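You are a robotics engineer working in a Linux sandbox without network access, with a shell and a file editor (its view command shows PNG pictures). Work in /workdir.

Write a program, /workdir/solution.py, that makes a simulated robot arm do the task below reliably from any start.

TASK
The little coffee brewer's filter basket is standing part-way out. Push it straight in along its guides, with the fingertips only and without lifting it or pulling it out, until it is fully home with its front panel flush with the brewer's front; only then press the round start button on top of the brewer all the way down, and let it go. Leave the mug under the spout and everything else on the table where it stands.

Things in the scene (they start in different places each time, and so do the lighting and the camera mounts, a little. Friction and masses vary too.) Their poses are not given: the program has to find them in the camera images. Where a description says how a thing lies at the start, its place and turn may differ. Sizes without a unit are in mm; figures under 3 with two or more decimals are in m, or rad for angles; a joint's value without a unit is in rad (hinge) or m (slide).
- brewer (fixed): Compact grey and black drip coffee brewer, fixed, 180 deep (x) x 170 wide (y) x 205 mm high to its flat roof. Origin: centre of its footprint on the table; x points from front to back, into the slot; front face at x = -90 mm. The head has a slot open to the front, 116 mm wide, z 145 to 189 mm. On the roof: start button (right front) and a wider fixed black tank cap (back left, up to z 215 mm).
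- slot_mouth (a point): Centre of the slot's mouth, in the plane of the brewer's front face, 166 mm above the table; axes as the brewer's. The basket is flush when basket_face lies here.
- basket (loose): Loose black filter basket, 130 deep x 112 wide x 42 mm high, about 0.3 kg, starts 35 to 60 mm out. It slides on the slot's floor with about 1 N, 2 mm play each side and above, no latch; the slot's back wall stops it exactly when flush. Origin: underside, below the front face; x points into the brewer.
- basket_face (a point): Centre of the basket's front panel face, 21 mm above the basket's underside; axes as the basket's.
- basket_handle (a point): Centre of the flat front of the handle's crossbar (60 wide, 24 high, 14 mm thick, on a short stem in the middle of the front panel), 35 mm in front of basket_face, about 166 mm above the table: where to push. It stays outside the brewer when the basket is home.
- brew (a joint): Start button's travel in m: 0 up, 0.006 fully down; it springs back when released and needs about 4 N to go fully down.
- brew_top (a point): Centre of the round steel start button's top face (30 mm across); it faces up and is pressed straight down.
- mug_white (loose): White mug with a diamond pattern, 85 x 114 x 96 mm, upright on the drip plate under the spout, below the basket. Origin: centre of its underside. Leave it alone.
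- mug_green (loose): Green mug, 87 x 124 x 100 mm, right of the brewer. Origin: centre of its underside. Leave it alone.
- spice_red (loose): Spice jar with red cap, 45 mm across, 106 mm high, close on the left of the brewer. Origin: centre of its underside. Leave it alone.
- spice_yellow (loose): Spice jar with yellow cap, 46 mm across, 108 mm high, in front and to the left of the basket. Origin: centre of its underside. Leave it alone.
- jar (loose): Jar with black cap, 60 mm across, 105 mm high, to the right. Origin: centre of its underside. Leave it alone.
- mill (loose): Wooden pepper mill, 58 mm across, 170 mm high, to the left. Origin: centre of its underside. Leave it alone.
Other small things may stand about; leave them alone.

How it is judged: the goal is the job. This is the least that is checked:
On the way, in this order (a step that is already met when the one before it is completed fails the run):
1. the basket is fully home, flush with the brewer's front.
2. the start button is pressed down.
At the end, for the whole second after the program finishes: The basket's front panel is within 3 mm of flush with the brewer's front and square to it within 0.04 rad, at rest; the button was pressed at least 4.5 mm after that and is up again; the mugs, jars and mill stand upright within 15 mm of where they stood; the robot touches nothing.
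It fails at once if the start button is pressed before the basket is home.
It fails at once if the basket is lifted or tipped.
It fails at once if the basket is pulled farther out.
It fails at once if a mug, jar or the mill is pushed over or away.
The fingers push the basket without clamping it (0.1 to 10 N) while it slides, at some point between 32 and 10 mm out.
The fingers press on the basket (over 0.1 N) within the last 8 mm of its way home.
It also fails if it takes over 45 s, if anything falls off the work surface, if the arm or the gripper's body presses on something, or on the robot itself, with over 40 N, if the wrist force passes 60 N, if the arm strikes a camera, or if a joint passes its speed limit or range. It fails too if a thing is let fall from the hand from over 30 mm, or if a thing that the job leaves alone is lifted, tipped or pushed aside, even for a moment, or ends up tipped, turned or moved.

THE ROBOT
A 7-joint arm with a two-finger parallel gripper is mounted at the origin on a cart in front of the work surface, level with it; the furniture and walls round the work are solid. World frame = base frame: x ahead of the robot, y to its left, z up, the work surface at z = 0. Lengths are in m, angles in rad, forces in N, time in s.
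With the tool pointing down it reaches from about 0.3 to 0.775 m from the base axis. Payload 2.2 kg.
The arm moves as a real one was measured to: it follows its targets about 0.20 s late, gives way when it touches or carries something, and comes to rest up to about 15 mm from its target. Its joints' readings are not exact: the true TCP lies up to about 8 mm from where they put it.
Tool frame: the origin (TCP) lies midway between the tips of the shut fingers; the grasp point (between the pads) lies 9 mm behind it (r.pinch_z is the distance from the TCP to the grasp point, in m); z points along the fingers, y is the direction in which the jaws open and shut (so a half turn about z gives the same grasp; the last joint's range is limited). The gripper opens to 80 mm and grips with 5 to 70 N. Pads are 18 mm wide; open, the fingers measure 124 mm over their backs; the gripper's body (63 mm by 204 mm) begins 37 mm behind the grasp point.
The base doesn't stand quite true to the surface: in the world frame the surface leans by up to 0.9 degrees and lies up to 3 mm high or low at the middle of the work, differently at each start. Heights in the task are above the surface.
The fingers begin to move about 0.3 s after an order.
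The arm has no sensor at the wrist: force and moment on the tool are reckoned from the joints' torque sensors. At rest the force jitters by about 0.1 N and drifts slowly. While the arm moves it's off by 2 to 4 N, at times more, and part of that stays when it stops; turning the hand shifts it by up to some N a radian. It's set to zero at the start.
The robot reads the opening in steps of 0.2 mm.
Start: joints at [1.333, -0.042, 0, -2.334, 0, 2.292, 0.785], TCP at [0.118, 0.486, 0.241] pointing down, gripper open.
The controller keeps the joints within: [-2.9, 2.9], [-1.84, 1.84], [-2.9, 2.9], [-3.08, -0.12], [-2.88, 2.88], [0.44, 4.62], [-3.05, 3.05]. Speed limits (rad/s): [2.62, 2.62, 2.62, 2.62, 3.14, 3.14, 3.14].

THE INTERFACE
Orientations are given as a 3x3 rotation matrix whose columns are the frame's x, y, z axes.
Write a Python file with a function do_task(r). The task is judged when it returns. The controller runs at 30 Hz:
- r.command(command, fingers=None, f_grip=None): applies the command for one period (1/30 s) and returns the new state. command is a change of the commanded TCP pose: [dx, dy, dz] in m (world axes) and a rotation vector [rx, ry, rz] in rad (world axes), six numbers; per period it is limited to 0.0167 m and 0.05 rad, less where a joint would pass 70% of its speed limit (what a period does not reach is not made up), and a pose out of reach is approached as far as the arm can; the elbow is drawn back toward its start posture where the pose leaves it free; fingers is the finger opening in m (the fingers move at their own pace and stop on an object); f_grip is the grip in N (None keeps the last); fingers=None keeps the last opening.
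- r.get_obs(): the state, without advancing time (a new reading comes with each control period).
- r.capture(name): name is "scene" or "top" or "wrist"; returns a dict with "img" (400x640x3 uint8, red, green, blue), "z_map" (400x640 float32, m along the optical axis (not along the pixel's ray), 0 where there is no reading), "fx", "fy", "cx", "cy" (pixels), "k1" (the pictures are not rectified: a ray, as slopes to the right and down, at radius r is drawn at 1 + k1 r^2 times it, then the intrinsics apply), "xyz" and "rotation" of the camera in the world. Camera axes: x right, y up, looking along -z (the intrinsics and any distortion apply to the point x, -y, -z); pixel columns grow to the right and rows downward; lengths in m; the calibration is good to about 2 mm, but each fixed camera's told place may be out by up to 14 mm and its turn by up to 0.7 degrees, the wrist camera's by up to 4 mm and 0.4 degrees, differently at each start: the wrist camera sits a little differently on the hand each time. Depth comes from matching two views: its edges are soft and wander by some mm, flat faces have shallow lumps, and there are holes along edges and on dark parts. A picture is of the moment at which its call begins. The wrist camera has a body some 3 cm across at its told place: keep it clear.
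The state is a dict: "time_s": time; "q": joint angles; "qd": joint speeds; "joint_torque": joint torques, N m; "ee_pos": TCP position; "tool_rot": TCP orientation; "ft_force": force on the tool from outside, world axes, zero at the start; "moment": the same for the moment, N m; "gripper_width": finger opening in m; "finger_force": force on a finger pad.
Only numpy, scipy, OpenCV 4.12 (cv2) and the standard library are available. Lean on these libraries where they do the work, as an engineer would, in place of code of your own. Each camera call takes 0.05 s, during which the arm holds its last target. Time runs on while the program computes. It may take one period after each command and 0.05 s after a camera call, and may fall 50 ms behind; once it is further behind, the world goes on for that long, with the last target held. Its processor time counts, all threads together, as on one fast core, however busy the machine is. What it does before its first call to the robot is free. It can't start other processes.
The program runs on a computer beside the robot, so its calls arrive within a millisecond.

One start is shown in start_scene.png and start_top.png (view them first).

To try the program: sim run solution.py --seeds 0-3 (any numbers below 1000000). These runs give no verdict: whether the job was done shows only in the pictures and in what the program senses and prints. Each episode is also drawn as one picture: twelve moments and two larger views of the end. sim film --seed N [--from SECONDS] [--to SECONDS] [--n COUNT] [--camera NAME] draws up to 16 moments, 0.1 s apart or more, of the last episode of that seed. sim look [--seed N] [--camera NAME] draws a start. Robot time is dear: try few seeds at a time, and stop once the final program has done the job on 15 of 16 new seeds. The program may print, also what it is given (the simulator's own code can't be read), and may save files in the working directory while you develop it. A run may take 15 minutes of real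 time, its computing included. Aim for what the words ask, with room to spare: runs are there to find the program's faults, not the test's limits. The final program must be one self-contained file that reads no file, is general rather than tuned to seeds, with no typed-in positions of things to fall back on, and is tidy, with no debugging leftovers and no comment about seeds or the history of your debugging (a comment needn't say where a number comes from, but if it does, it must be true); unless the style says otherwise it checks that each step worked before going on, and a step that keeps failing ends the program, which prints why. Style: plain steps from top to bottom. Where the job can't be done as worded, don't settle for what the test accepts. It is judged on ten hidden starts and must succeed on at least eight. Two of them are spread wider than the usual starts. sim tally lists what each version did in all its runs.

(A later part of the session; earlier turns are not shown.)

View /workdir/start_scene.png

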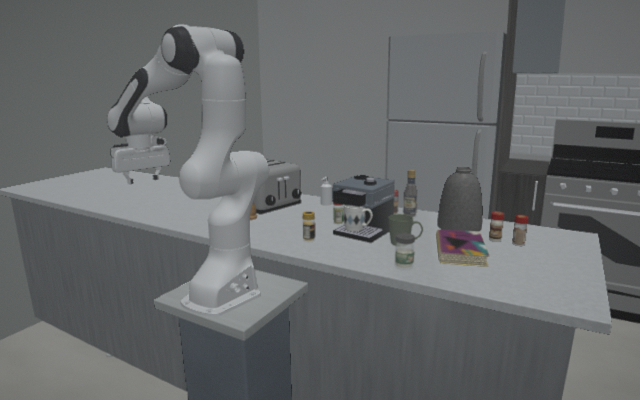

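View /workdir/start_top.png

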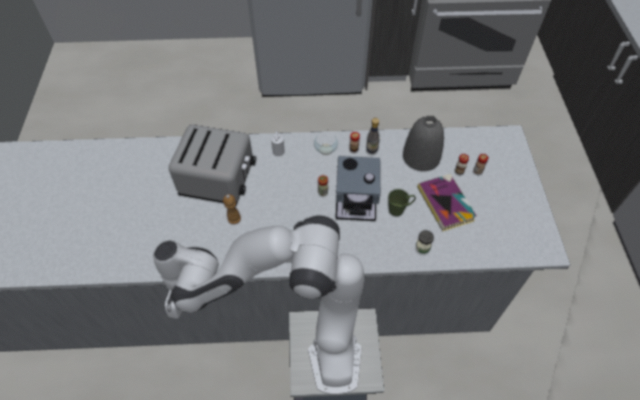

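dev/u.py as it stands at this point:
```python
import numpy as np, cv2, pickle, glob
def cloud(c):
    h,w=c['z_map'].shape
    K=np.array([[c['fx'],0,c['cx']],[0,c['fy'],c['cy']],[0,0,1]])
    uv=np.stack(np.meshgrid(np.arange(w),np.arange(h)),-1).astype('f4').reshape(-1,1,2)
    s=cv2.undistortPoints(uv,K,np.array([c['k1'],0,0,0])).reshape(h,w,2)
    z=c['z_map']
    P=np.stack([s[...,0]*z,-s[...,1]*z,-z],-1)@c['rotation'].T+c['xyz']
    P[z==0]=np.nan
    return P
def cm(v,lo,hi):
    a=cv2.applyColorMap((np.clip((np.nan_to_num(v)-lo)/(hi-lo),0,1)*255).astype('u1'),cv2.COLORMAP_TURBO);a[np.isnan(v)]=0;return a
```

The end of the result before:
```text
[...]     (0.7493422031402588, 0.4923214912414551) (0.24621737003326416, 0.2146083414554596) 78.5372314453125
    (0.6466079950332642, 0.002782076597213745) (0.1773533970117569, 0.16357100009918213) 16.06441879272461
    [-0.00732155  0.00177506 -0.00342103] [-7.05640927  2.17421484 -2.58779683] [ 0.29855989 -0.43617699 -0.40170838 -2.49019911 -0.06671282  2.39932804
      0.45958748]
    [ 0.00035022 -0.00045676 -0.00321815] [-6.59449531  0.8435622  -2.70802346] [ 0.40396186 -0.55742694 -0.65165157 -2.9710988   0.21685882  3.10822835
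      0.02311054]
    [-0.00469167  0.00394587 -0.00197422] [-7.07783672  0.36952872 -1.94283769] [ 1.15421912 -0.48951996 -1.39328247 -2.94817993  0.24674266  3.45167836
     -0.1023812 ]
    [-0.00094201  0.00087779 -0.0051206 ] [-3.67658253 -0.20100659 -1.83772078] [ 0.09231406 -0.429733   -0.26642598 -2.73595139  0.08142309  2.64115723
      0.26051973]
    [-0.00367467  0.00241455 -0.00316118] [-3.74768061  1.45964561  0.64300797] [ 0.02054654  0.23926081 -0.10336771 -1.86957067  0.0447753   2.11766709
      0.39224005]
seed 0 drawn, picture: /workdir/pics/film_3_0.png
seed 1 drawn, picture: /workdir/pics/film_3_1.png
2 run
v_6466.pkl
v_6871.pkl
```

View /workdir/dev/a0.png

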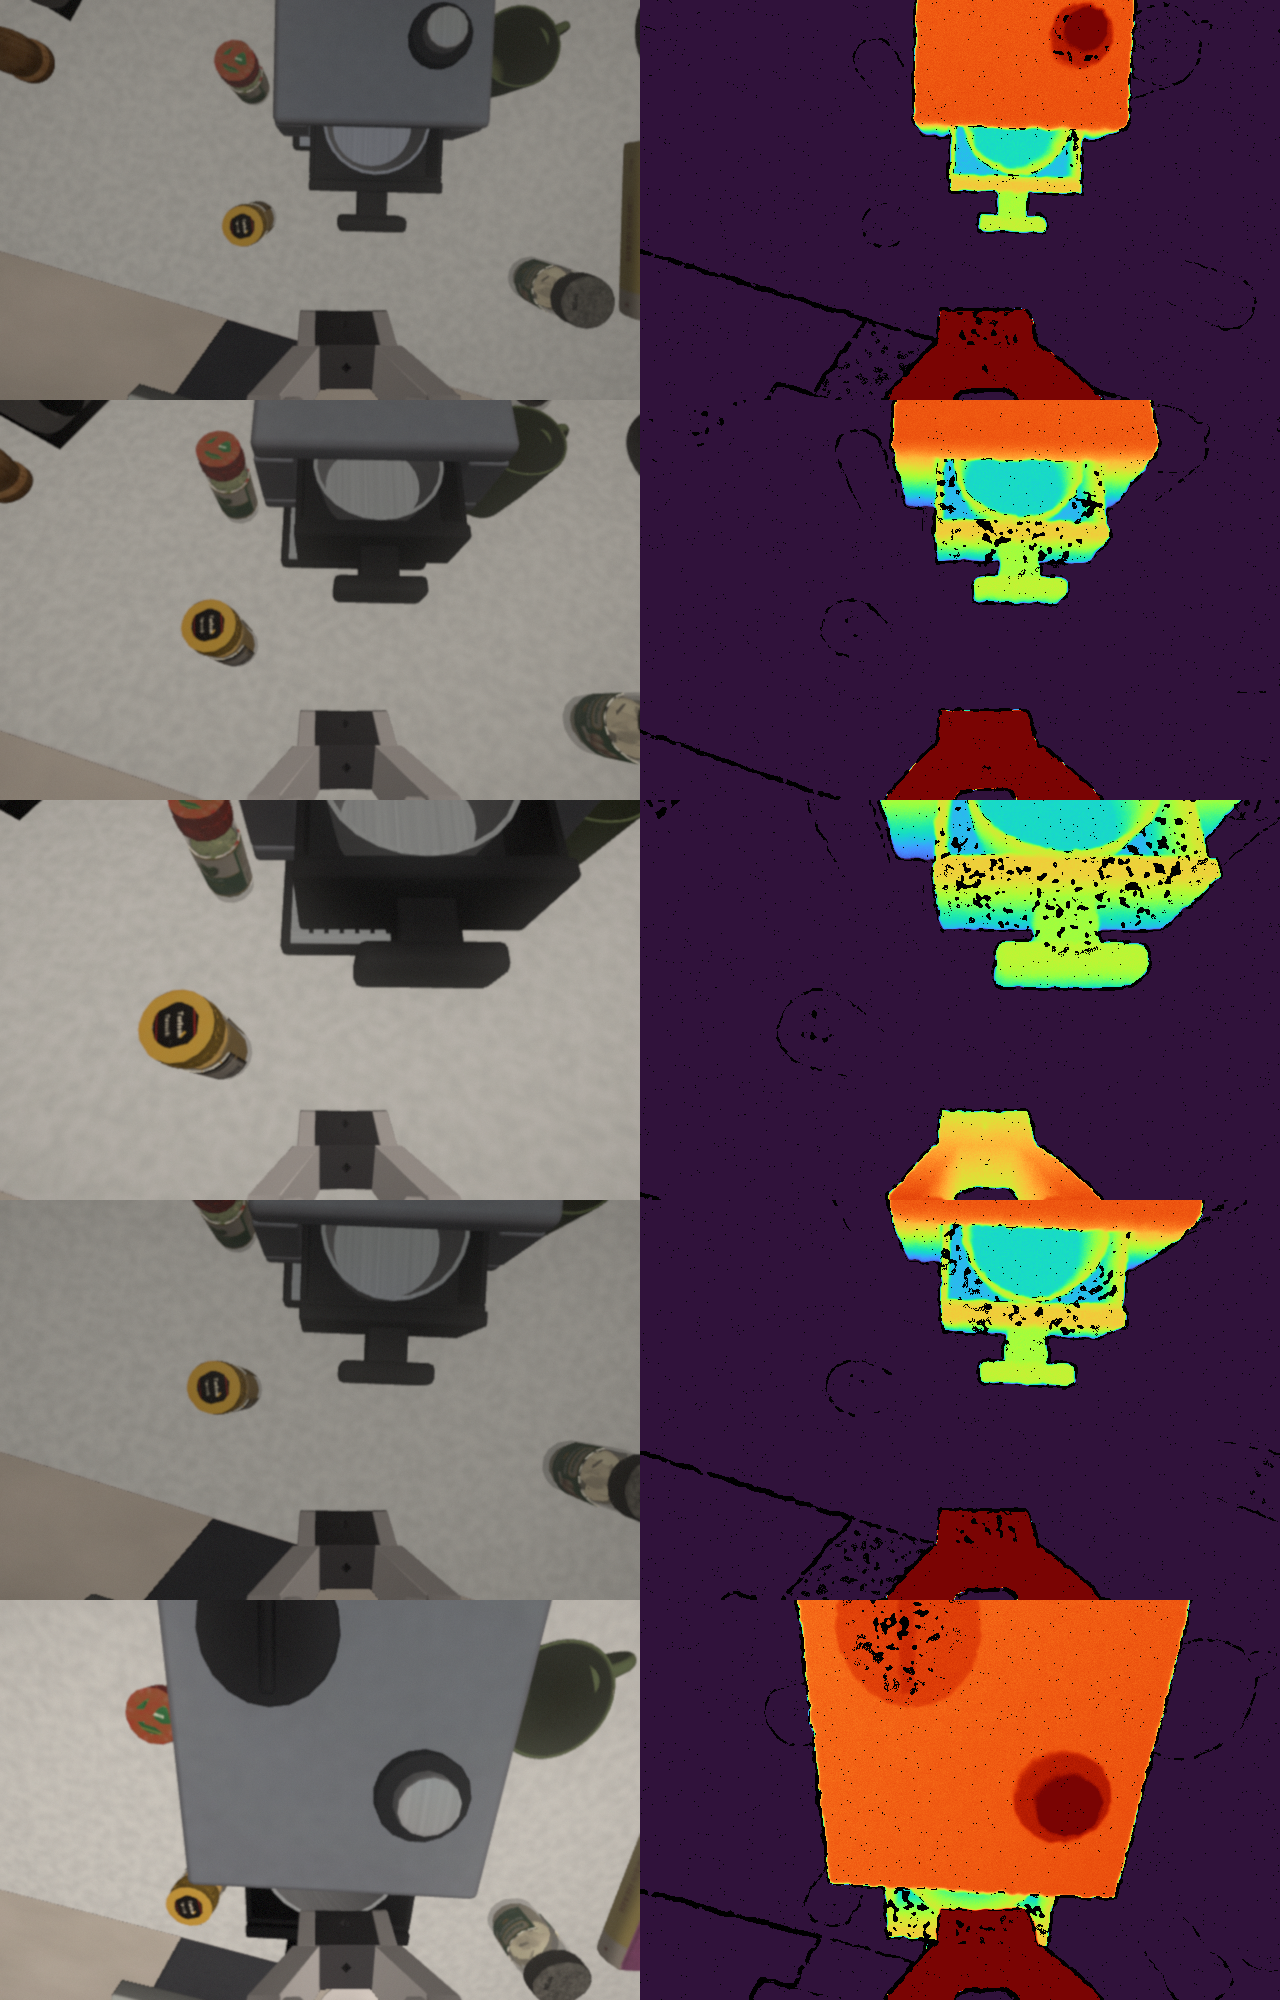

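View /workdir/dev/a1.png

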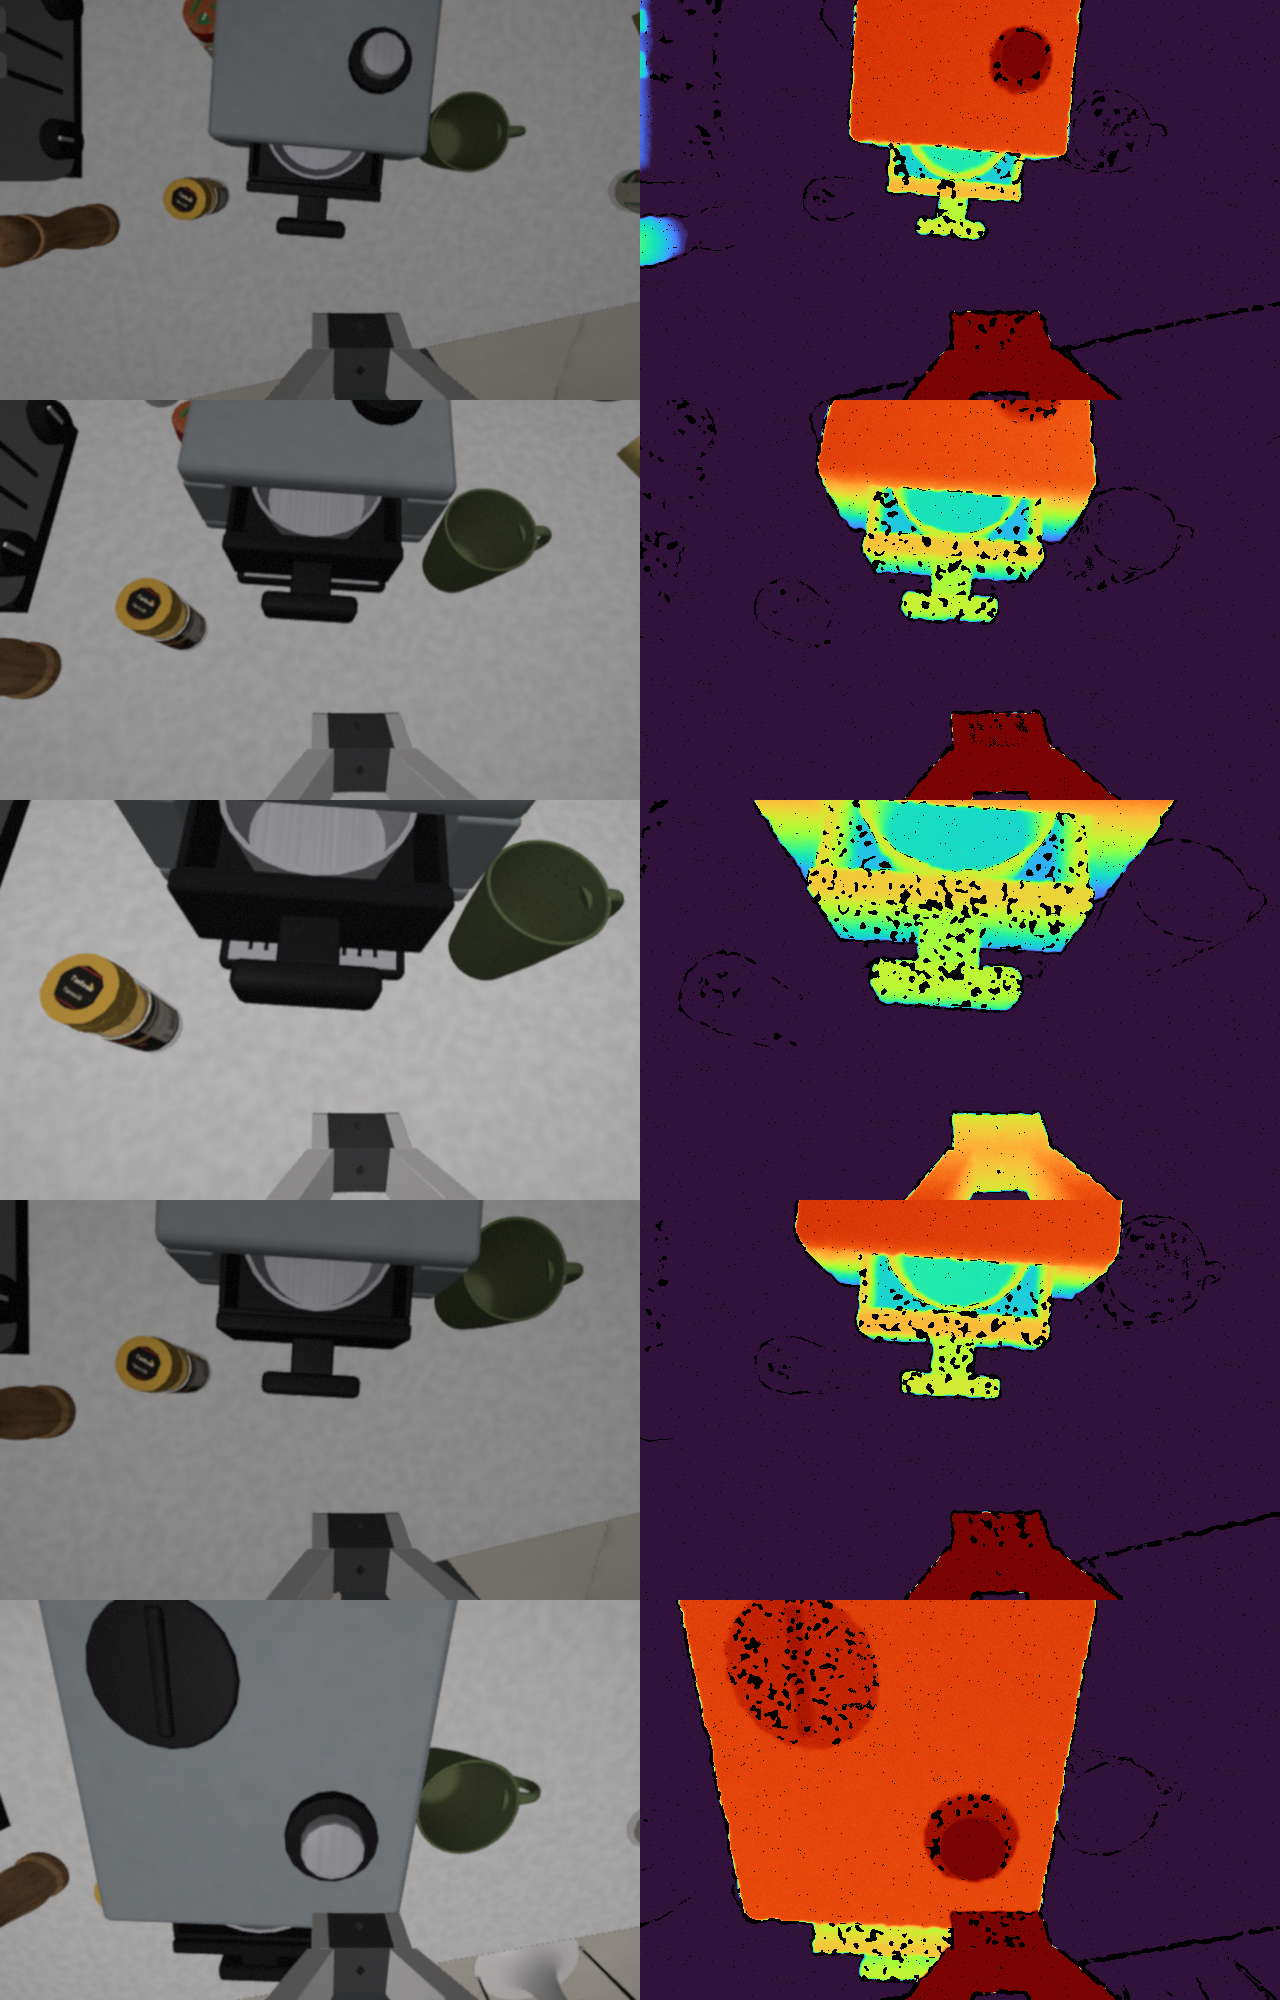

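```bash
cd /workdir/dev; cat > an.py <<'E'
from u import *
from scipy.spatial.transform import Rotation as Rot
np.set_printoptions(precision=1,suppress=True,linewidth=200)
def scat(im,a,b,o,s,col):
    x=((a-o[0])*s).astype(int);y=(im.shape[0]-(b-o[1])*s).astype(int);k=(x>=0)&(x<im.shape[1])&(y>=0)&(y<im.shape[0]);im[y[k],x[k]]=col
def grid(h,w,s):
    im=np.full((h,w,3),255,'u1');im[::-int(s*.01)]=220;im[:,::int(s*.01)]=220;return im
rows=[]
cols=[(255,0,0),(0,160,0),(0,0,255),(0,0,0),(200,0,200)]
for f in sorted(glob.glob('v_*.pkl')):
  d=pickle.load(open(f,'rb'))
  B=Rot.from_euler('z',d['yaw']).as_matrix()
  im=grid(450,900,4000);i2=grid(450,400,8000);i3=grid(450,400,8000)
  for k in range(5):
    P=cloud(d[k]).reshape(-1,3);P=P[~np.isnan(P[:,0])];o=d[k]['obs']
    T=(P-o['ee_pos'])@o['tool_rot']
    Q=(P-d['c'])@B
    m=(abs(Q[:,1]+.0)<.015)|((abs(Q[:,1]+.045)<.005)&(Q[:,2]>.2))
    scat(im,Q[m,0],Q[m,2],(-.21,.14),4000,cols[k])
    m=(np.linalg.norm(T,axis=1)<.04)
    if k==1:
      scat(i2,T[m,1],T[m,2],(-.025,-.04),8000,cols[k]); m&=abs(T[:,1])<.012;scat(i3,T[m,0],T[m,2],(-.02,-.04),8000,cols[k])
    print(k,'table z',np.median(P[abs(P[:,2])<.02,2])*1e3, 'cam',o['tool_rot'].T@(d[k]['xyz']-o['ee_pos'])*1e3)
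  rows.append(np.hstack([im,i2,i3]))
  L=d['log']
  for l in L[::10]: print(round(l[0],1),l[1:4]*1e3,(l[4:7]-l[1:4])*1e3,l[7:10],l[10:13]*1e3)
cv2.imwrite('a.png',np.vstack(rows))
E
python3 an.py
```

View /workdir/dev/a.png

```text
0 table z 7.962785134918909 cam [ 81.9 -10.1 -92.6]
1 table z 7.534508857855171 cam [ 81.9 -10.1 -92.6]
2 table z 7.339326900397902 cam [ 81.9 -10.1 -92.6]
3 table z 7.733595611941757 cam [ 81.8 -10.1 -92.6]
4 table z 4.365904497422357 cam [ 81.9 -10.1 -92.6]
0.1 [117.9 485.  240.9] [-0.3  0.2 -0.1] [-0.   0.  -0.1] [-0.1  0.1  0.7]
0.4 [147.4 463.4 257.5] [-22.8  19.9 -16. ] [-2.5  3.4 -0.2] [-10.8   7.7  72.7]
0.8 [212.7 415.7 294.1] [-35.   38.9 -29.4] [-1.1  2.  -2.3] [-16.   19.6 126.3]
1.1 [283.2 364.2 333.7] [-30.8  35.3 -24.9] [-0.7 -0.1  0.9] [-11.   17.6 126. ]
1.4 [325.9 333.  357.7] [-17.   15.1 -16.5] [-2.   0.2 -1.1] [ 4.4 11.2 73.5]
1.8 [333.8 320.8 360. ] [-3.8  9.4 -6.2] [-3.3 -0.5 -0.4] [11.8 10.8 25.7]
2.1 [355.4 268.1 360. ] [-10.3  41.1  -4.5] [-3.5  2.1 -1.9] [-8.7 31.2 40. ]
2.4 [390.7 181.8 360. ] [-14.8  55.   -2.3] [-3.9  0.   1.2] [-28.9  54.5  37.5]
2.8 [430.3  85.  360. ] [-16.7  53.9  -1.3] [-2.4  0.3 -1.2] [-21.1  57.6  39.2]
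3.1 [463.6   3.8 360. ] [-17.8  41.5  -0.2] [-5.8 -0.  -1.3] [-7.6 43.9 30.7]
3.4 [481.6 -40.2 360. ] [-17.3  19.4  -2.4] [-4.7  1.4 -1.5] [-8.1 21.7 12.7]
3.8 [483.2 -44.3 360. ] [-8.5  1.  -3.5] [-5.   1.6 -3.3] [-1.4 13.2 -7.2]
4.1 [483.2 -44.3 360. ] [-7.3  2.  -3.6] [-6.4  2.2 -2.5] [-1.3 13.9 -7.3]
4.5 [482.9 -44.4 359.5] [-7.   1.8 -2.9] [-7.   1.7 -3. ] [-2.5 15.8 -7.7]
4.8 [472.1 -47.5 343.5] [ 5.7  3.1 11.6] [-4.1  1.7  0.1] [-15.1  51.9  -8.2]
5.1 [450.8 -53.6 311.7] [19.2  3.8 15.1] [-3.7  0.6 -0.3] [-29.1  89.9  -9.2]
5.5 [428.9 -59.9 279.2] [17.7 -0.7 12.9] [-5.1  0.1 -1.8] [-33.1  90.2 -13.5]
5.8 [416.7 -63.4 261.1] [ 8.  -2.2  3.6] [-5.2 -1.1 -3.1] [-22.1  57.5 -11. ]
6.1 [416.  -63.6 260. ] [ 0.5 -0.4 -3.9] [-5.6  0.3 -3. ] [-7.1 28.  -4.5]
6.5 [416.  -63.6 260. ] [ 0.4 -0.3 -3.1] [-7.3  0.7 -3.2] [-4.9 24.2 -3.9]
6.8 [416.2 -63.6 259.1] [ 0.1 -0.6 -2.4] [-6.3  1.2 -2.8] [-4.2 24.2 -3.8]
7.2 [419.7 -62.6 244.6] [-3.  -0.3  9.7] [-6.8 -0.  -2.8] [ 1.9 16.1 -2.3]
7.5 [425.9 -60.8 218.6] [-6.4  0.6 17.3] [-6.6  0.1 -0.3] [15.   7.1  0.8]
7.8 [432.  -59.  193.2] [-9.7  3.3 12.6] [-5.8  0.6 -2.3] [21.6  9.5  0.4]
8.2 [435.1 -58.1 180.4] [-7.6  4.4  3.6] [-5.1 -0.3 -1.6] [22.9 13.6 -3. ]
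8.5 [435.2 -58.1 180. ] [-4.9  4.6 -1.9] [-6.9  0.  -1.9] [21.7 14.7 -3.7]
8.8 [435.2 -58.1 180. ] [-4.7  4.  -2. ] [-7.   0.4 -2. ] [21.2 14.4 -4.5]
9.2 [435.2 -58.1 181.9] [-4.7  3.9 -3.9] [-7.1  0.4 -1.9] [23.1  7.9 -4.7]
9.6 [435.2 -58.1 202. ] [ -2.2   6.1 -13.2] [-5.2 -0.2 -3.7] [ 28.5 -59.1  13.9]
9.9 [435.2 -58.1 235.2] [ -0.5   5.1 -12.9] [-6.9  1.2 -3.3] [ 36.4 -96.2  20.4]
10.2 [435.2 -58.1 266. ] [ -1.8   3.2 -19. ] [-5.8 -0.2 -3.2] [ 23.5 -67.7  14.5]
10.6 [435.2 -58.1 279.9] [ -0.1   2.8 -11.5] [-5.4  0.4 -2.6] [ 13.1 -28.7  11.4]
10.9 [435.2 -58.1 280. ] [-0.2  2.  -5.7] [-3.2  0.1 -1.6] [ 5.4 -9.4 10.3]
11.2 [435.2 -58.1 280. ] [-0.8  1.2 -5.3] [-4.2 -0.4 -2.3] [-1.5 -7.2  9.7]
11.6 [440.7 -57.8 280. ] [-6.7  0.2 -4.9] [-3.8 -0.4 -2.3] [ -5.4 -16.    9.2]
12.0 [481.2 -55.3 280. ] [-36.2  -0.6  -0. ] [-5.7 -0.3 -1.5] [  7.3 -66.   15.9]
12.3 [543.2 -51.4 280. ] [-51.2   0.3   4.9] [-6.5  0.5  0.6] [ 22.6 -92.2  14.7]
12.6 [597.7 -48.1 280. ] [-43.3   3.    3.7] [-4.5  1.2  0.4] [ 31.6 -77.6  12.1]
13.0 [619.2 -46.7 280. ] [-18.1   3.9  -1.2] [-4.3 -0.1 -0.1] [ 19.7 -33.7  11.5]
13.3 [619.2 -46.7 280. ] [-4.3  2.8 -4.2] [-4.1  1.5  0.6] [ 13.1 -12.6  10.2]
13.6 [619.2 -46.7 280. ] [-3.7  2.4 -3.1] [-3.8  1.1  0.7] [ 12.9 -11.8   9.9]
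0 table z 8.483197337254056 cam [ 81.8 -10.1 -92.6]
1 table z 6.328884163900178 cam [ 81.9 -10.1 -92.6]
2 table z 6.738808950201958 cam [ 81.9 -10.1 -92.6]
3 table z 8.90508493533293 cam [ 81.8 -10.1 -92.6]
4 table z 7.60398002820653 cam [ 81.9 -10.1 -92.6]
0.1 [117.9 485.  240.9] [-0.3  0.2 -0.2] [-0.  -0.2  0.1] [-0.1  0.1  0.8]
0.4 [147.4 463.4 257.5] [-22.8  19.9 -16. ] [-1.4  0.1 -1.5] [-10.8   7.6  72.8]
0.8 [212.7 415.7 294.2] [-35.1  38.9 -29.4] [-0.5  1.3 -1.1] [-16.1  19.6 126.4]
1.1 [283.2 364.2 333.7] [-30.8  35.3 -24.9] [ 1.  -0.2 -0.6] [-11.1  17.6 126. ]
1.4 [325.9 333.  357.7] [-17.   15.1 -16.5] [ 2.2 -0.6 -0.6] [ 4.3 11.3 73.5]
1.8 [334.7 323.5 360. ] [-4.7  6.8 -6.1] [ 3.6 -0.3 -1.8] [13.4 11.5 37. ]
2.1 [361.7 286.3 360. ] [-16.   27.6  -5. ] [ 2.2 -0.9 -0.4] [ 0.3 36.7 96.1]
2.4 [406.  225.3 360. ] [-22.8  38.3  -2.4] [ 3.7 -2.1  0.9] [-15.3  57.4 137.9]
2.8 [455.6 157.  360. ] [-25.4  38.   -1.7] [ 4.3 -4.4  1.1] [-12.8  59.  146.9]
3.1 [497.3  99.6 360. ] [-26.9  27.8  -0. ] [ 4.8 -5.5  1.1] [ -2.4  45.9 121.5]
3.4 [519.8  68.5 360. ] [-20.1  12.5  -3.2] [ 4.1 -7.2  0.4] [ 4.9 31.6 66.3]
3.8 [521.9  65.6 360. ] [-8.5 -1.2 -4.1] [ 4.  -6.7 -0.3] [ 6.5 20.4 15.2]
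4.1 [521.9  65.6 360. ] [-7.9 -0.3 -3.6] [ 3.6 -6.6  1.4] [-0.6 17.6 12.6]
4.5 [521.6  65.7 359.5] [-7.2 -1.4 -2.6] [ 4.5 -7.2  0.4] [-7.6 16.6 10.2]
4.8 [510.6  68.4 343.5] [ 5.5 -1.8 11.5] [ 3.8 -7.5  1.9] [ 6.4 53.7  9.6]
5.1 [489.1  73.6 311.7] [19.5 -1.2 14.7] [ 4.9 -8.   2.7] [11.6 88.8  6.2]
5.5 [466.9  79.  279.2] [18.8 -0.5 12.8] [ 3.8 -6.2  3.8] [ 5.5 83.6  5.7]
5.8 [454.6  82.  261.1] [8.7 1.1 3.6] [ 3.  -6.4  2.9] [-1.5 48.3  6.8]
6.1 [453.9  82.1 260. ] [ 2.  -0.1 -4.8] [ 3.7 -6.2  2.5] [-6.5 22.2  0.3]
6.5 [453.9  82.1 260. ] [ 2.2  0.3 -4.2] [ 4.4 -6.4  3.5] [-8.6 18.8  0.9]
6.8 [454.1  82.1 259.1] [ 2.2  0.3 -3.3] [ 4.  -6.   3.1] [-9.9 17.5  1.9]
7.2 [457.6  81.2 244.6] [-2.7  1.   7. ] [ 4.6 -6.1  4.7] [-12.3  13.7   0.7]
7.5 [463.9  79.7 218.6] [-13.2  -2.2  13.4] [ 4.8 -6.   4.8] [-32.6   3.8  -2.5]
7.8 [470.1  78.2 193.2] [-14.6  -3.1  15.2] [ 4.6 -7.4  5.2] [-21.5   3.8   1.8]
8.2 [473.2  77.4 180.4] [-10.1  -2.6   6.9] [ 3.6 -8.   4.5] [-11.3   9.2   0.8]
8.5 [473.3  77.4 180. ] [-6.8 -1.5 -1. ] [ 3.6 -7.9  4.8] [-3.7 15.3  1.5]
8.8 [473.3  77.4 180. ] [-6.3 -1.  -0.6] [ 3.5 -7.3  4.3] [-2.3 13.9  1.9]
9.2 [473.3  77.4 181.9] [-6.1 -0.7 -2.2] [ 2.4 -8.2  4.5] [-2.6  6.4  1.6]
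9.6 [473.3  77.4 202. ] [ -2.   -0.5 -18.8] [ 1.7 -7.8  3. ] [-12.8 -40.3 -12.6]
9.9 [473.3  77.4 235.2] [  8.8   1.7 -28.4] [ 3.7 -8.1  3.8] [-13.1 -59.1 -19.7]
10.2 [473.3  77.4 266. ] [  7.8   0.6 -25.2] [ 5.3 -8.4  2.1] [-16.8 -69.2 -16.2]
10.6 [473.3  77.4 279.9] [  0.2  -0.2 -14.4] [ 5.1 -8.4  2.3] [-13.5 -40.9 -11.9]
10.9 [473.3  77.4 280. ] [-0.4 -0.5 -9.2] [ 4.2 -7.   2.6] [-10.2 -22.5  -9.4]
11.2 [473.3  77.4 280. ] [-0.6 -0.5 -9.3] [ 4.  -7.3  1.2] [ -9.2 -21.   -8.9]
11.6 [478.3  75.  280. ] [-5.6  2.  -9.4] [ 3.5 -7.1  1.1] [-10.2 -30.2  -8.6]
12.0 [514.7  57.1 280. ] [-32.9  12.3  -4.2] [ 5.2 -7.3  1.1] [-21.2 -75.6  -9. ]
12.3 [570.4  29.7 280. ] [-46.8  15.2  -0.1] [ 4.1 -8.4  1.4] [-27.3 -97.7 -12.2]
12.6 [619.4   5.6 280. ] [-40.6  11.4  -0.7] [ 3.3 -8.2  0.1] [-30.7 -83.5 -13.8]
13.0 [638.8  -3.9 280. ] [-17.9   2.3  -4.5] [ 5.4 -9.3 -0.2] [-25.9 -41.8 -13.2]
13.3 [638.8  -3.9 280. ] [-4.8 -1.  -7.3] [ 3.6 -9.7 -1.2] [-24.5 -22.1 -12.1]
13.6 [638.8  -3.9 280. ] [-4.2 -0.8 -6.2] [ 2.4 -8.1 -0.7] [-24.5 -21.5 -11.8]
```

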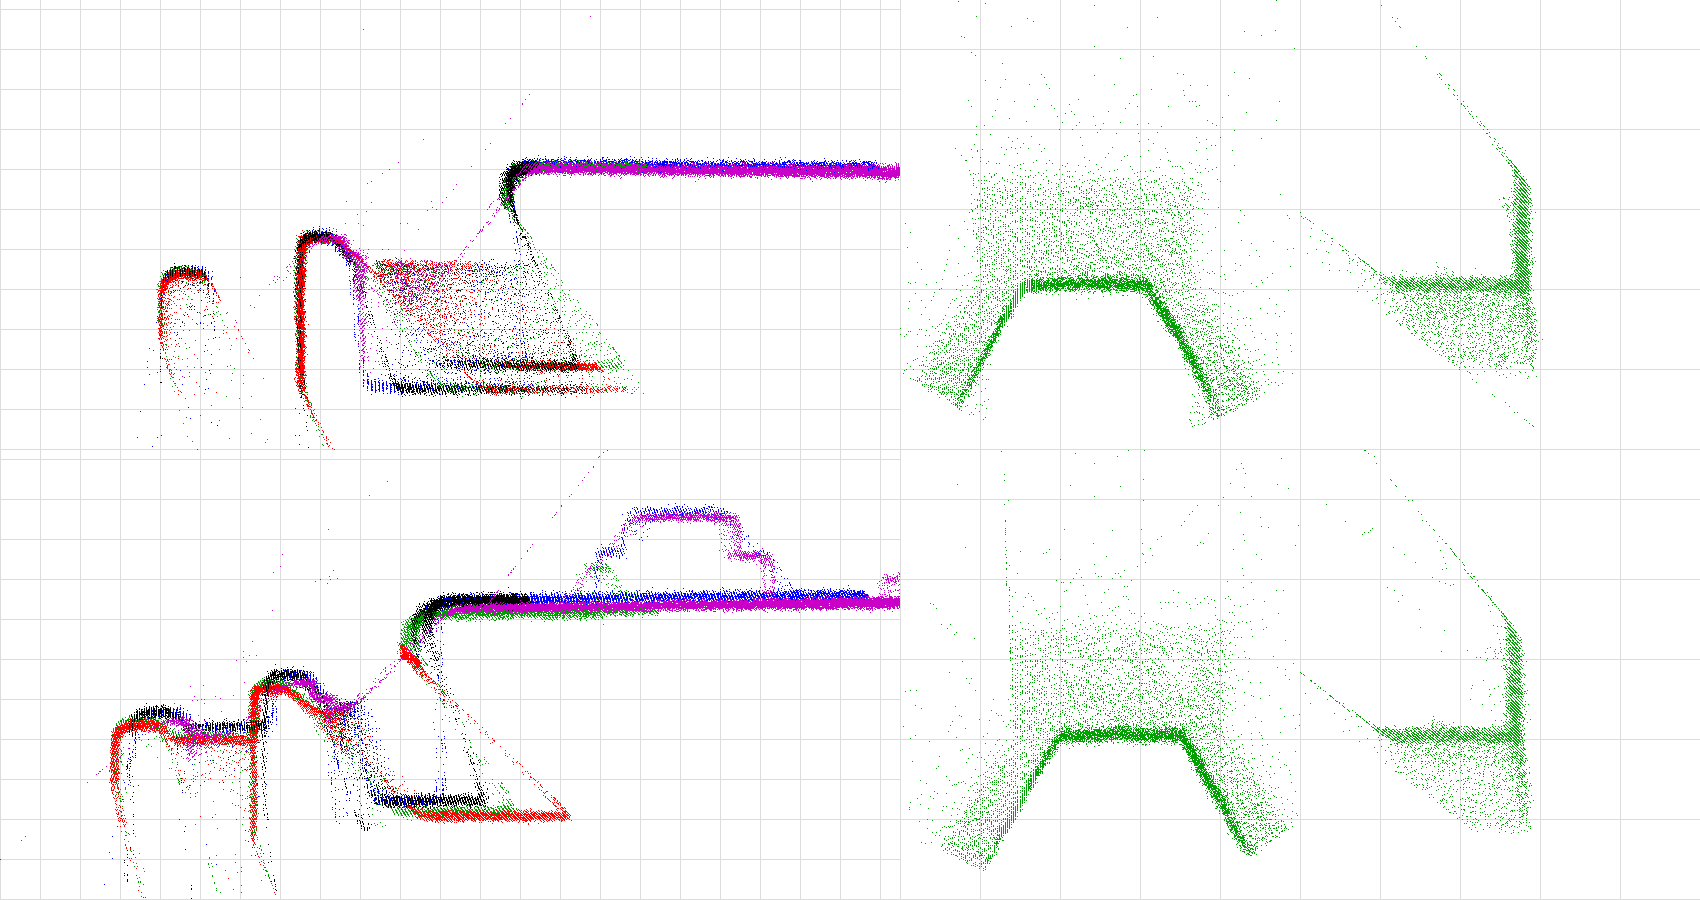

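```bash
cd /workdir; cat > solution.py <<'E'
"""Push the coffee brewer's filter basket home, then press the start button.

The brewer frame used here has its origin on the table under the middle of the
roof, x into the slot, y to the left and z up.
"""
from collections import deque

import cv2
import numpy as np
from scipy.spatial.transform import Rotation

# Sizes of the brewer, the basket and the fingers (m).
ROOF_SIZE = np.array([0.180, 0.170])
ROOF_Z = 0.205
FRONT_X = -0.090
HANDLE_Z = 0.166
HANDLE_TOP_Z = 0.178
HANDLE_REACH = 0.035        # front of the handle ahead of the basket's panel
BUTTON_RADIUS = 0.015
BUTTON_TRAVEL = 0.006
PAD_HALF_WIDTH = 0.009

# Motion.
RATE = 30                   # control periods per second
LAG = 6                     # periods by which the arm trails its target
TRIM_GAIN = 0.07            # share of the tracking error taken out per period
LOOK_TILT = 0.40            # forward tilt of the fingers that aims the camera down
PUSH_TILT = 0.20            # keeps the gripper's body clear of the brewer
SLIDE_SPEED = 0.025
CREEP_SPEED = 0.010
STOP_FORCE = 6.0            # well above the basket's 1 N of friction
PRESS_FORCE = 9.0           # well above the button's 4 N spring

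FLUSH_TOLERANCE = 0.002
TRIES = 2


class StepFailed(Exception):
    """A step of the job could not be done; the message says why."""


def require(condition, why):
    if not condition:
        raise StepFailed(why)


class Frame:
    """A pose in the world."""

    def __init__(self, origin, axes):
        self.origin, self.axes = origin, axes

    def to_world(self, points):
        return np.asarray(points) @ self.axes.T + self.origin

    def to_local(self, points):
        return (points - self.origin) @ self.axes

    def tool_rot(self, tilt):
        """Fingers down and tilted toward +x, with the wrist camera on the +x side."""
        return self.axes @ Rotation.from_euler("y", -tilt).as_matrix() @ np.diag([1.0, -1.0, -1.0])


# ---------------------------------------------------------------- perception

def point_cloud(r, camera):
    """World point of each pixel of a new picture, NaN where there is no depth."""
    shot = r.capture(camera)
    depth = np.where(shot["z_map"] > 0, shot["z_map"], np.nan)
    matrix = np.array([[shot["fx"], 0, shot["cx"]], [0, shot["fy"], shot["cy"]], [0, 0, 1]])
    pixels = np.indices(depth.shape, np.float32)[::-1].reshape(2, -1).T
    slopes = cv2.undistortPoints(pixels[:, None].copy(), matrix, np.array([shot["k1"], 0, 0, 0]))
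    slopes = slopes.reshape(*depth.shape, 2)
    local = np.dstack([slopes[..., 0] * depth, -slopes[..., 1] * depth, -depth])
    return local @ shot["rotation"].T + shot["xyz"]


def blobs(cloud, mask, min_pixels):
    """Point sets of the connected parts of a mask, largest first."""
    _, labels, stats, _ = cv2.connectedComponentsWithStats(mask.astype(np.uint8))
    areas = stats[1:, cv2.CC_STAT_AREA]
    return [cloud[labels == i + 1] for i in np.argsort(-areas) if areas[i] >= min_pixels]


def crop(points, x, y, z):
    """The points inside a box, given as a (low, high) pair for each axis."""
    low, high = np.transpose([x, y, z])
    return points[np.all((points > low) & (points < high), axis=-1)]


def fit_level(points):
    """Frame whose xy plane is the dominant, nearly level plane of the points."""
    design = np.c_[points[:, :2], np.ones(len(points))]
    residual = points[:, 2] - np.median(points[:, 2])
    for band in (0.020, 0.008, 0.004):
        near = np.abs(residual) < band
        plane = np.linalg.lstsq(design[near], points[near, 2], rcond=None)[0]
        residual = points[:, 2] - design @ plane
    lean = Rotation.align_vectors([[-plane[0], -plane[1], 1]], [[0, 0, 1]])[0]
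    return Frame(np.array([0, 0, plane[2]]), lean.as_matrix())


def fit_roof(points):
    """Centre, yaw (within 45 degrees of 0) and size error of a patch taken as the roof."""
    centre, size, angle = cv2.minAreaRect(points[:, :2].astype(np.float32))
    return centre, np.radians((angle + 45) % 90 - 45), np.abs(np.array(size) - ROOF_SIZE.mean()).max()


def turned(level, origin, yaw):
    return Frame(level.to_world(origin), level.axes @ Rotation.from_euler("z", yaw).as_matrix())


def find_brewer_roughly(r):
    """The brewer from the top camera: the patch with the roof's height and size."""
    cloud = point_cloud(r, "top")
    reachable = (cloud[..., 0] > 0.3) & (np.hypot(cloud[..., 0], cloud[..., 1]) < 1.0)
    table = fit_level(cloud[reachable & (np.abs(cloud[..., 2]) < 0.05)])
    cloud = table.to_local(cloud)
    at_roof_height = reachable & (np.abs(cloud[..., 2] - ROOF_Z) < 0.02)
    patches = [fit_roof(patch) for patch in blobs(cloud, at_roof_height, 500)]
    require(patches, "the top camera sees nothing as high as the brewer's roof")
    centre, yaw, misfit = min(patches, key=lambda patch: patch[2])
    require(misfit < 0.05, "the top camera sees nothing the size of the brewer's roof")
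    return turned(table, [*centre, 0], yaw)


def find_brewer(r, rough):
    """The brewer from the wrist camera, which has to see the whole roof."""
    cloud = point_cloud(r, "wrist")
    near = crop(rough.to_local(cloud), (-0.07, 0.07), (-0.07, 0.07), (ROOF_Z - 0.03, ROOF_Z + 0.03))
    require(len(near) > 2000, "the wrist camera does not see the roof")
    roof = fit_level(rough.to_world(near[::5]))
    cloud = roof.to_local(cloud)
    centre, yaw, misfit = fit_roof(blobs(cloud, np.abs(cloud[..., 2]) < 0.004, 1)[0])
    require(misfit < 0.02, "the roof seen from the wrist has the wrong size")
    return turned(roof, [*centre, -ROOF_Z], yaw)


def find_button(r, brewer):
    """Centre of the button's top (brewer frame) and its height over the roof."""
    cloud = brewer.to_local(point_cloud(r, "wrist"))
    right_front = crop(cloud, (-0.08, 0.03), (-0.08, 0.0), (ROOF_Z - 0.01, ROOF_Z + 0.035))
    require(len(right_front) > 1000, "the wrist camera does not see the roof's right front")
    roof_z = np.median(right_front[:, 2])
    raised = right_front[right_front[:, 2] > roof_z + 0.008]
    require(len(raised) > 200, "there is no button on the roof's right front")
    top = raised[np.abs(raised[:, 2] - np.percentile(raised[:, 2], 85)) < 0.003]
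    low, high = np.percentile(top[:, :2], [2, 98], axis=0)
    require(np.all(np.abs(high - low - 2 * BUTTON_RADIUS) < 0.01), "the button seen has the wrong size")
    top_z = np.median(top[:, 2])
    return np.append((low + high) / 2, top_z), top_z - roof_z


def pressed_button_height(r, brewer, button):
    """Height over the roof of the rim of the button's top that shows beside the fingertips."""
    cloud = brewer.to_local(point_cloud(r, "wrist")) - button
    cloud = crop(cloud, (0, 0.05), (-0.03, 0.05), (-0.035, 0.004))
    radius = np.hypot(cloud[:, 0], cloud[:, 1])
    rim, roof = cloud[radius < BUTTON_RADIUS - 0.002], cloud[radius > 2 * BUTTON_RADIUS]
    require(len(rim) > 50 and len(roof) > 500, "the pressed button cannot be seen")
    return np.percentile(rim[:, 2], 30) - np.median(roof[:, 2])


def find_handle(r, brewer, x_min):
    """Centre of the front of the handle's crossbar (brewer frame), sought beyond x_min."""
    cloud = brewer.to_local(point_cloud(r, "wrist"))
    points = crop(cloud, (x_min, FRONT_X - 0.015), (-0.045, 0.045), (HANDLE_TOP_Z - 0.009, HANDLE_TOP_Z + 0.009))
    require(len(points) > 150, "the wrist camera does not see the basket's handle")
    front = np.percentile(points[:, 0], 1)
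    bar = points[(points[:, 0] > front + 0.003) & (points[:, 0] < front + 0.011)]
    right, left = np.percentile(bar[:, 1], [2, 98])
    require(0.045 < left - right < 0.07, "the handle seen has the wrong width")
    return np.array([front, (left + right) / 2, np.median(bar[:, 2]) - HANDLE_TOP_Z + HANDLE_Z])


def basket_gaps(r, brewer):
    """How far each end of the basket's panel stands out from the brewer's front beside it."""
    cloud = brewer.to_local(point_cloud(r, "wrist"))
    depth, height = (FRONT_X - 0.02, FRONT_X + 0.01), (HANDLE_Z - 0.012, HANDLE_Z + 0.010)
    gaps = []
    for side in (-1, 1):
        panel = crop(cloud, depth, sorted(side * np.array([0.036, 0.050])), height)
        front = crop(cloud, depth, sorted(side * np.array([0.065, 0.078])), height)
        seen = min(len(panel), len(front)) > 20
        gaps.append(np.median(front[:, 0]) - np.median(panel[:, 0]) if seen else np.inf)
    return np.array(gaps)


# -------------------------------------------------------------------- motion

class Arm:
    """Leads the TCP along a reference and trims out the arm's standing error."""

    def __init__(self, r):
        self.r = r
        self.state = r.get_obs()
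        self.pos, self.rot = self.state["ee_pos"], self.state["tool_rot"]

    def step(self, pos, rot, trim=np.zeros(6)):
        change = np.r_[pos - self.pos, Rotation.from_matrix(rot @ self.rot.T).as_rotvec()]
        self.state = self.r.command(change + trim, fingers=0.0)
        self.pos, self.rot = pos, rot

    def hold(self, seconds):
        for _ in range(round(seconds * RATE)):
            self.step(self.pos, self.rot)

    def move(self, pos, rot, speed=0.2):
        """Go along a straight line, easing in and out."""
        start_pos, start_rot = self.pos, self.rot
        turn = Rotation.from_matrix(rot @ start_rot.T).as_rotvec()
        seconds = max(np.linalg.norm(pos - start_pos) / speed, np.linalg.norm(turn) / 0.6, 0.4)
        for share in (1 - np.cos(np.linspace(0, np.pi, round(seconds * RATE) + 1)[1:])) / 2:
            self.step(start_pos + share * (pos - start_pos),
                      Rotation.from_rotvec(share * turn).as_matrix() @ start_rot)

    def settle(self, tolerance):
        """Trim until the TCP is on the reference, and come to rest there."""
        self.hold(0.3)
        for _ in range(2 * RATE):
            error = self.pos - self.state["ee_pos"]
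            if np.linalg.norm(error) < tolerance:
                break
            twist = Rotation.from_matrix(self.rot @ self.state["tool_rot"].T).as_rotvec()
            self.step(self.pos, self.rot, TRIM_GAIN * np.r_[error, twist])
        self.hold(0.2)
        miss = np.linalg.norm(self.pos - self.state["ee_pos"])
        require(miss < tolerance + 0.005, f"the arm stays {1000 * miss:.0f} mm from where it was sent")

    def press(self, direction, stop_distance, force):
        """Advance in a straight line until resisted with `force`; return the distance gone.

        The stop is expected after stop_distance, and the last stretch is crept.
        The force reading's offset is taken from the stretch before that.
        """
        start = self.pos
        resistance, baseline = deque(maxlen=4), deque(maxlen=RATE)
        lead = 0.0
        while lead < stop_distance + 0.04:
            gone = (self.state["ee_pos"] - start) @ direction
            resistance.append(-self.state["ft_force"] @ direction)
            if gone < stop_distance - 0.012 or not baseline:
                baseline.append(resistance[-1])
            if np.mean(resistance) - np.median(baseline) > force:
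                break
            lead += (SLIDE_SPEED if gone < stop_distance - 0.018 else CREEP_SPEED) / RATE
            stray = start + gone * direction - self.state["ee_pos"]
            self.step(start + lead * direction, self.rot, TRIM_GAIN * np.r_[stray, 0, 0, 0])
        self.hold(0.3)
        return (self.state["ee_pos"] - start) @ direction


# ------------------------------------------------------------------- the job

def survey(r, arm):
    """Find the brewer with the top camera, then measure it from above with the wrist camera."""
    rough = find_brewer_roughly(r)
    over_roof = rough.to_world([-0.08, 0, 0.38])
    arm.move(np.append(arm.pos[:2], 0.33), arm.rot)
    arm.move(over_roof, rough.tool_rot(LOOK_TILT), speed=0.25)
    arm.settle(0.01)
    brewer = find_brewer(r, rough)
    button, _ = find_button(r, brewer)
    return brewer, button


def look_at_front(arm, brewer):
    arm.move(brewer.to_world([-0.22, 0, 0.28]), brewer.tool_rot(LOOK_TILT), speed=0.15)
    arm.settle(0.01)


def push_basket_home(r, arm, brewer):
    """Push the handle with the shut fingertips until the basket is seen to be flush."""
    inward, rot = brewer.axes[:, 0], brewer.tool_rot(PUSH_TILT)
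    clearance = 0.02
    # The TCP's place relative to the handle that sets the tips' edge just under its middle.
    tcp_offset = np.array([-PAD_HALF_WIDTH - clearance, 0, -0.003])
    look_at_front(arm, brewer)
    for _ in range(TRIES):
        handle = find_handle(r, brewer, x_min=-0.21)
        arm.move(brewer.to_world(handle + tcp_offset + [-0.005, 0, 0]), rot, speed=0.1)
        arm.settle(0.004)
        handle = find_handle(r, brewer, x_min=handle[0] - 0.01)
        arm.move(brewer.to_world(handle + tcp_offset), rot)
        arm.settle(0.0015)

        standing_out = FRONT_X - HANDLE_REACH - handle[0]
        gone = arm.press(inward, clearance + standing_out, STOP_FORCE)
        arm.move(arm.pos - 0.045 * inward, rot, speed=0.07)

        look_at_front(arm, brewer)
        gaps = basket_gaps(r, brewer)
        print(f"basket: {1000 * standing_out:.0f} mm out, pushed {1000 * (gone - clearance):.0f} mm, "
              f"its ends now stand out {1000 * gaps[0]:.1f} and {1000 * gaps[1]:.1f} mm")
        if np.all(np.abs(gaps) < FLUSH_TOLERANCE):
            return
    raise StepFailed("the basket does not go flush, so the button is left alone")


def press_button(r, arm, brewer, button):
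    """Press the button to its stop with the shut fingertips, and see it come up again."""
    up, rot = brewer.axes[:, 2], brewer.tool_rot(0.0)
    clearance = 0.02
    for _ in range(TRIES):
        arm.move(brewer.to_world(button + [-0.02, 0, 0.05]), rot, speed=0.15)
        arm.settle(0.005)
        button, height_up = find_button(r, brewer)
        arm.move(brewer.to_world(button + [0, 0, clearance]), rot, speed=0.06)
        arm.settle(0.0015)

        gone = arm.press(-up, clearance + BUTTON_TRAVEL, PRESS_FORCE)
        try:
            travel = height_up - pressed_button_height(r, brewer, button)
        finally:
            arm.move(brewer.to_world(button + [0, 0, 0.05]), rot, speed=0.07)
        arm.settle(0.01)
        _, height = find_button(r, brewer)
        print(f"button: tips went {1000 * (gone - clearance):.1f} mm past its top, "
              f"it was seen {1000 * travel:.1f} mm down and is now {1000 * (height_up - height):.1f} mm down")
        require(height > height_up - 0.0015, "the button stays down")
        if travel > BUTTON_TRAVEL - 0.0015:
            return
    raise StepFailed("the button does not go all the way down")


def do_task(r):
    arm = Arm(r)
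    try:
        brewer, button = survey(r, arm)
        push_basket_home(r, arm, brewer)
        press_button(r, arm, brewer, button)
        print("done: the basket is home and the button was pressed and let go")
    except StepFailed as why:
        print(f"stopped: {why}")
E
cat > dev/wrap.py <<'E'

_job=do_task
def do_task(r):
    import pickle,os,glob
    class W:
        log=[];caps=[];cmd=np.zeros(3)
        def get_obs(s): return r.get_obs()
        def capture(s,n):
            c=r.capture(n);c['obs']=r.get_obs();c['name']=n;s.caps.append(c);return c
        def command(s,c,**k):
            o=r.command(c,**k);s.cmd=s.cmd+c[:3];s.log.append(np.r_[o['time_s'],s.cmd,o['ee_pos'],o['ft_force'],o['q']]);return o
    w=W();w.log=[];w.caps=[];B=[]
    global find_brewer
    fb=find_brewer
    def f(*a):
        b=fb(*a);B.append((b.origin,b.axes));print('brewer',b.origin.round(3),Rotation.from_matrix(b.axes).as_rotvec().round(3));return b
    find_brewer=f
    try: _job(w)
    finally:
        find_brewer=fb
        n='dev/r_%d_%d.pkl'%(abs(w.caps[0]['xyz'][0])*1e5,w.caps[0]['fx']*100);print(n)
        pickle.dump(dict(log=np.array(w.log),caps=w.caps,B=B),open(n,'wb'))
E
cat > dev/go.sh <<'E'
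cd /workdir; cat solution.py dev/wrap.py > dev/logged.py; sim run dev/logged.py --seeds $1
E
cd dev; cat > t.py <<'E'
import sys;sys.path.insert(0,'..')
from solution import *
import pickle,glob,time
class R:
    def __init__(s,c):s.c=c
    def capture(s,n):return s.c
for f in sorted(glob.glob('v_*.pkl')):
    d=pickle.load(open(f,'rb'));t=time.time()
    b=find_brewer_roughly(R(d['top']));print(b.origin,Rotation.from_matrix(b.axes).as_rotvec(),time.time()-t)
    print(find_button(R(d[4]),b))
    for k in (1,2,3): print(find_handle(R(d[k]),b,-.205))
E
python3 t.py
```

```text
[ 0.64972792  0.00271134 -0.00555246] [0.00893895 0.0054837  0.28066928] 0.06222271919250488
(array([-0.022267  , -0.06953929,  0.23869866]), np.float64(0.022350399428786333))
Traceback (most recent call last):
  File "/workdir/dev/t.py", line 11, in <module>
    for k in (1,2,3): print(find_handle(R(d[k]),b,-.205))
                            ~~~~~~~~~~~^^^^^^^^^^^^^^^^^
  File "/workdir/dev/../solution.py", line 172, in find_handle
    require(0.045 < left - right < 0.07, "the handle seen has the wrong width")
    ~~~~~~~^^^^^^^^^^^^^^^^^^^^^^^^^^^^^^^^^^^^^^^^^^^^^^^^^^^^^^^^^^^^^^^^^^^^
  File "/workdir/dev/../solution.py", line 44, in require
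    raise StepFailed(why)
solution.StepFailed: the handle seen has the wrong width
```

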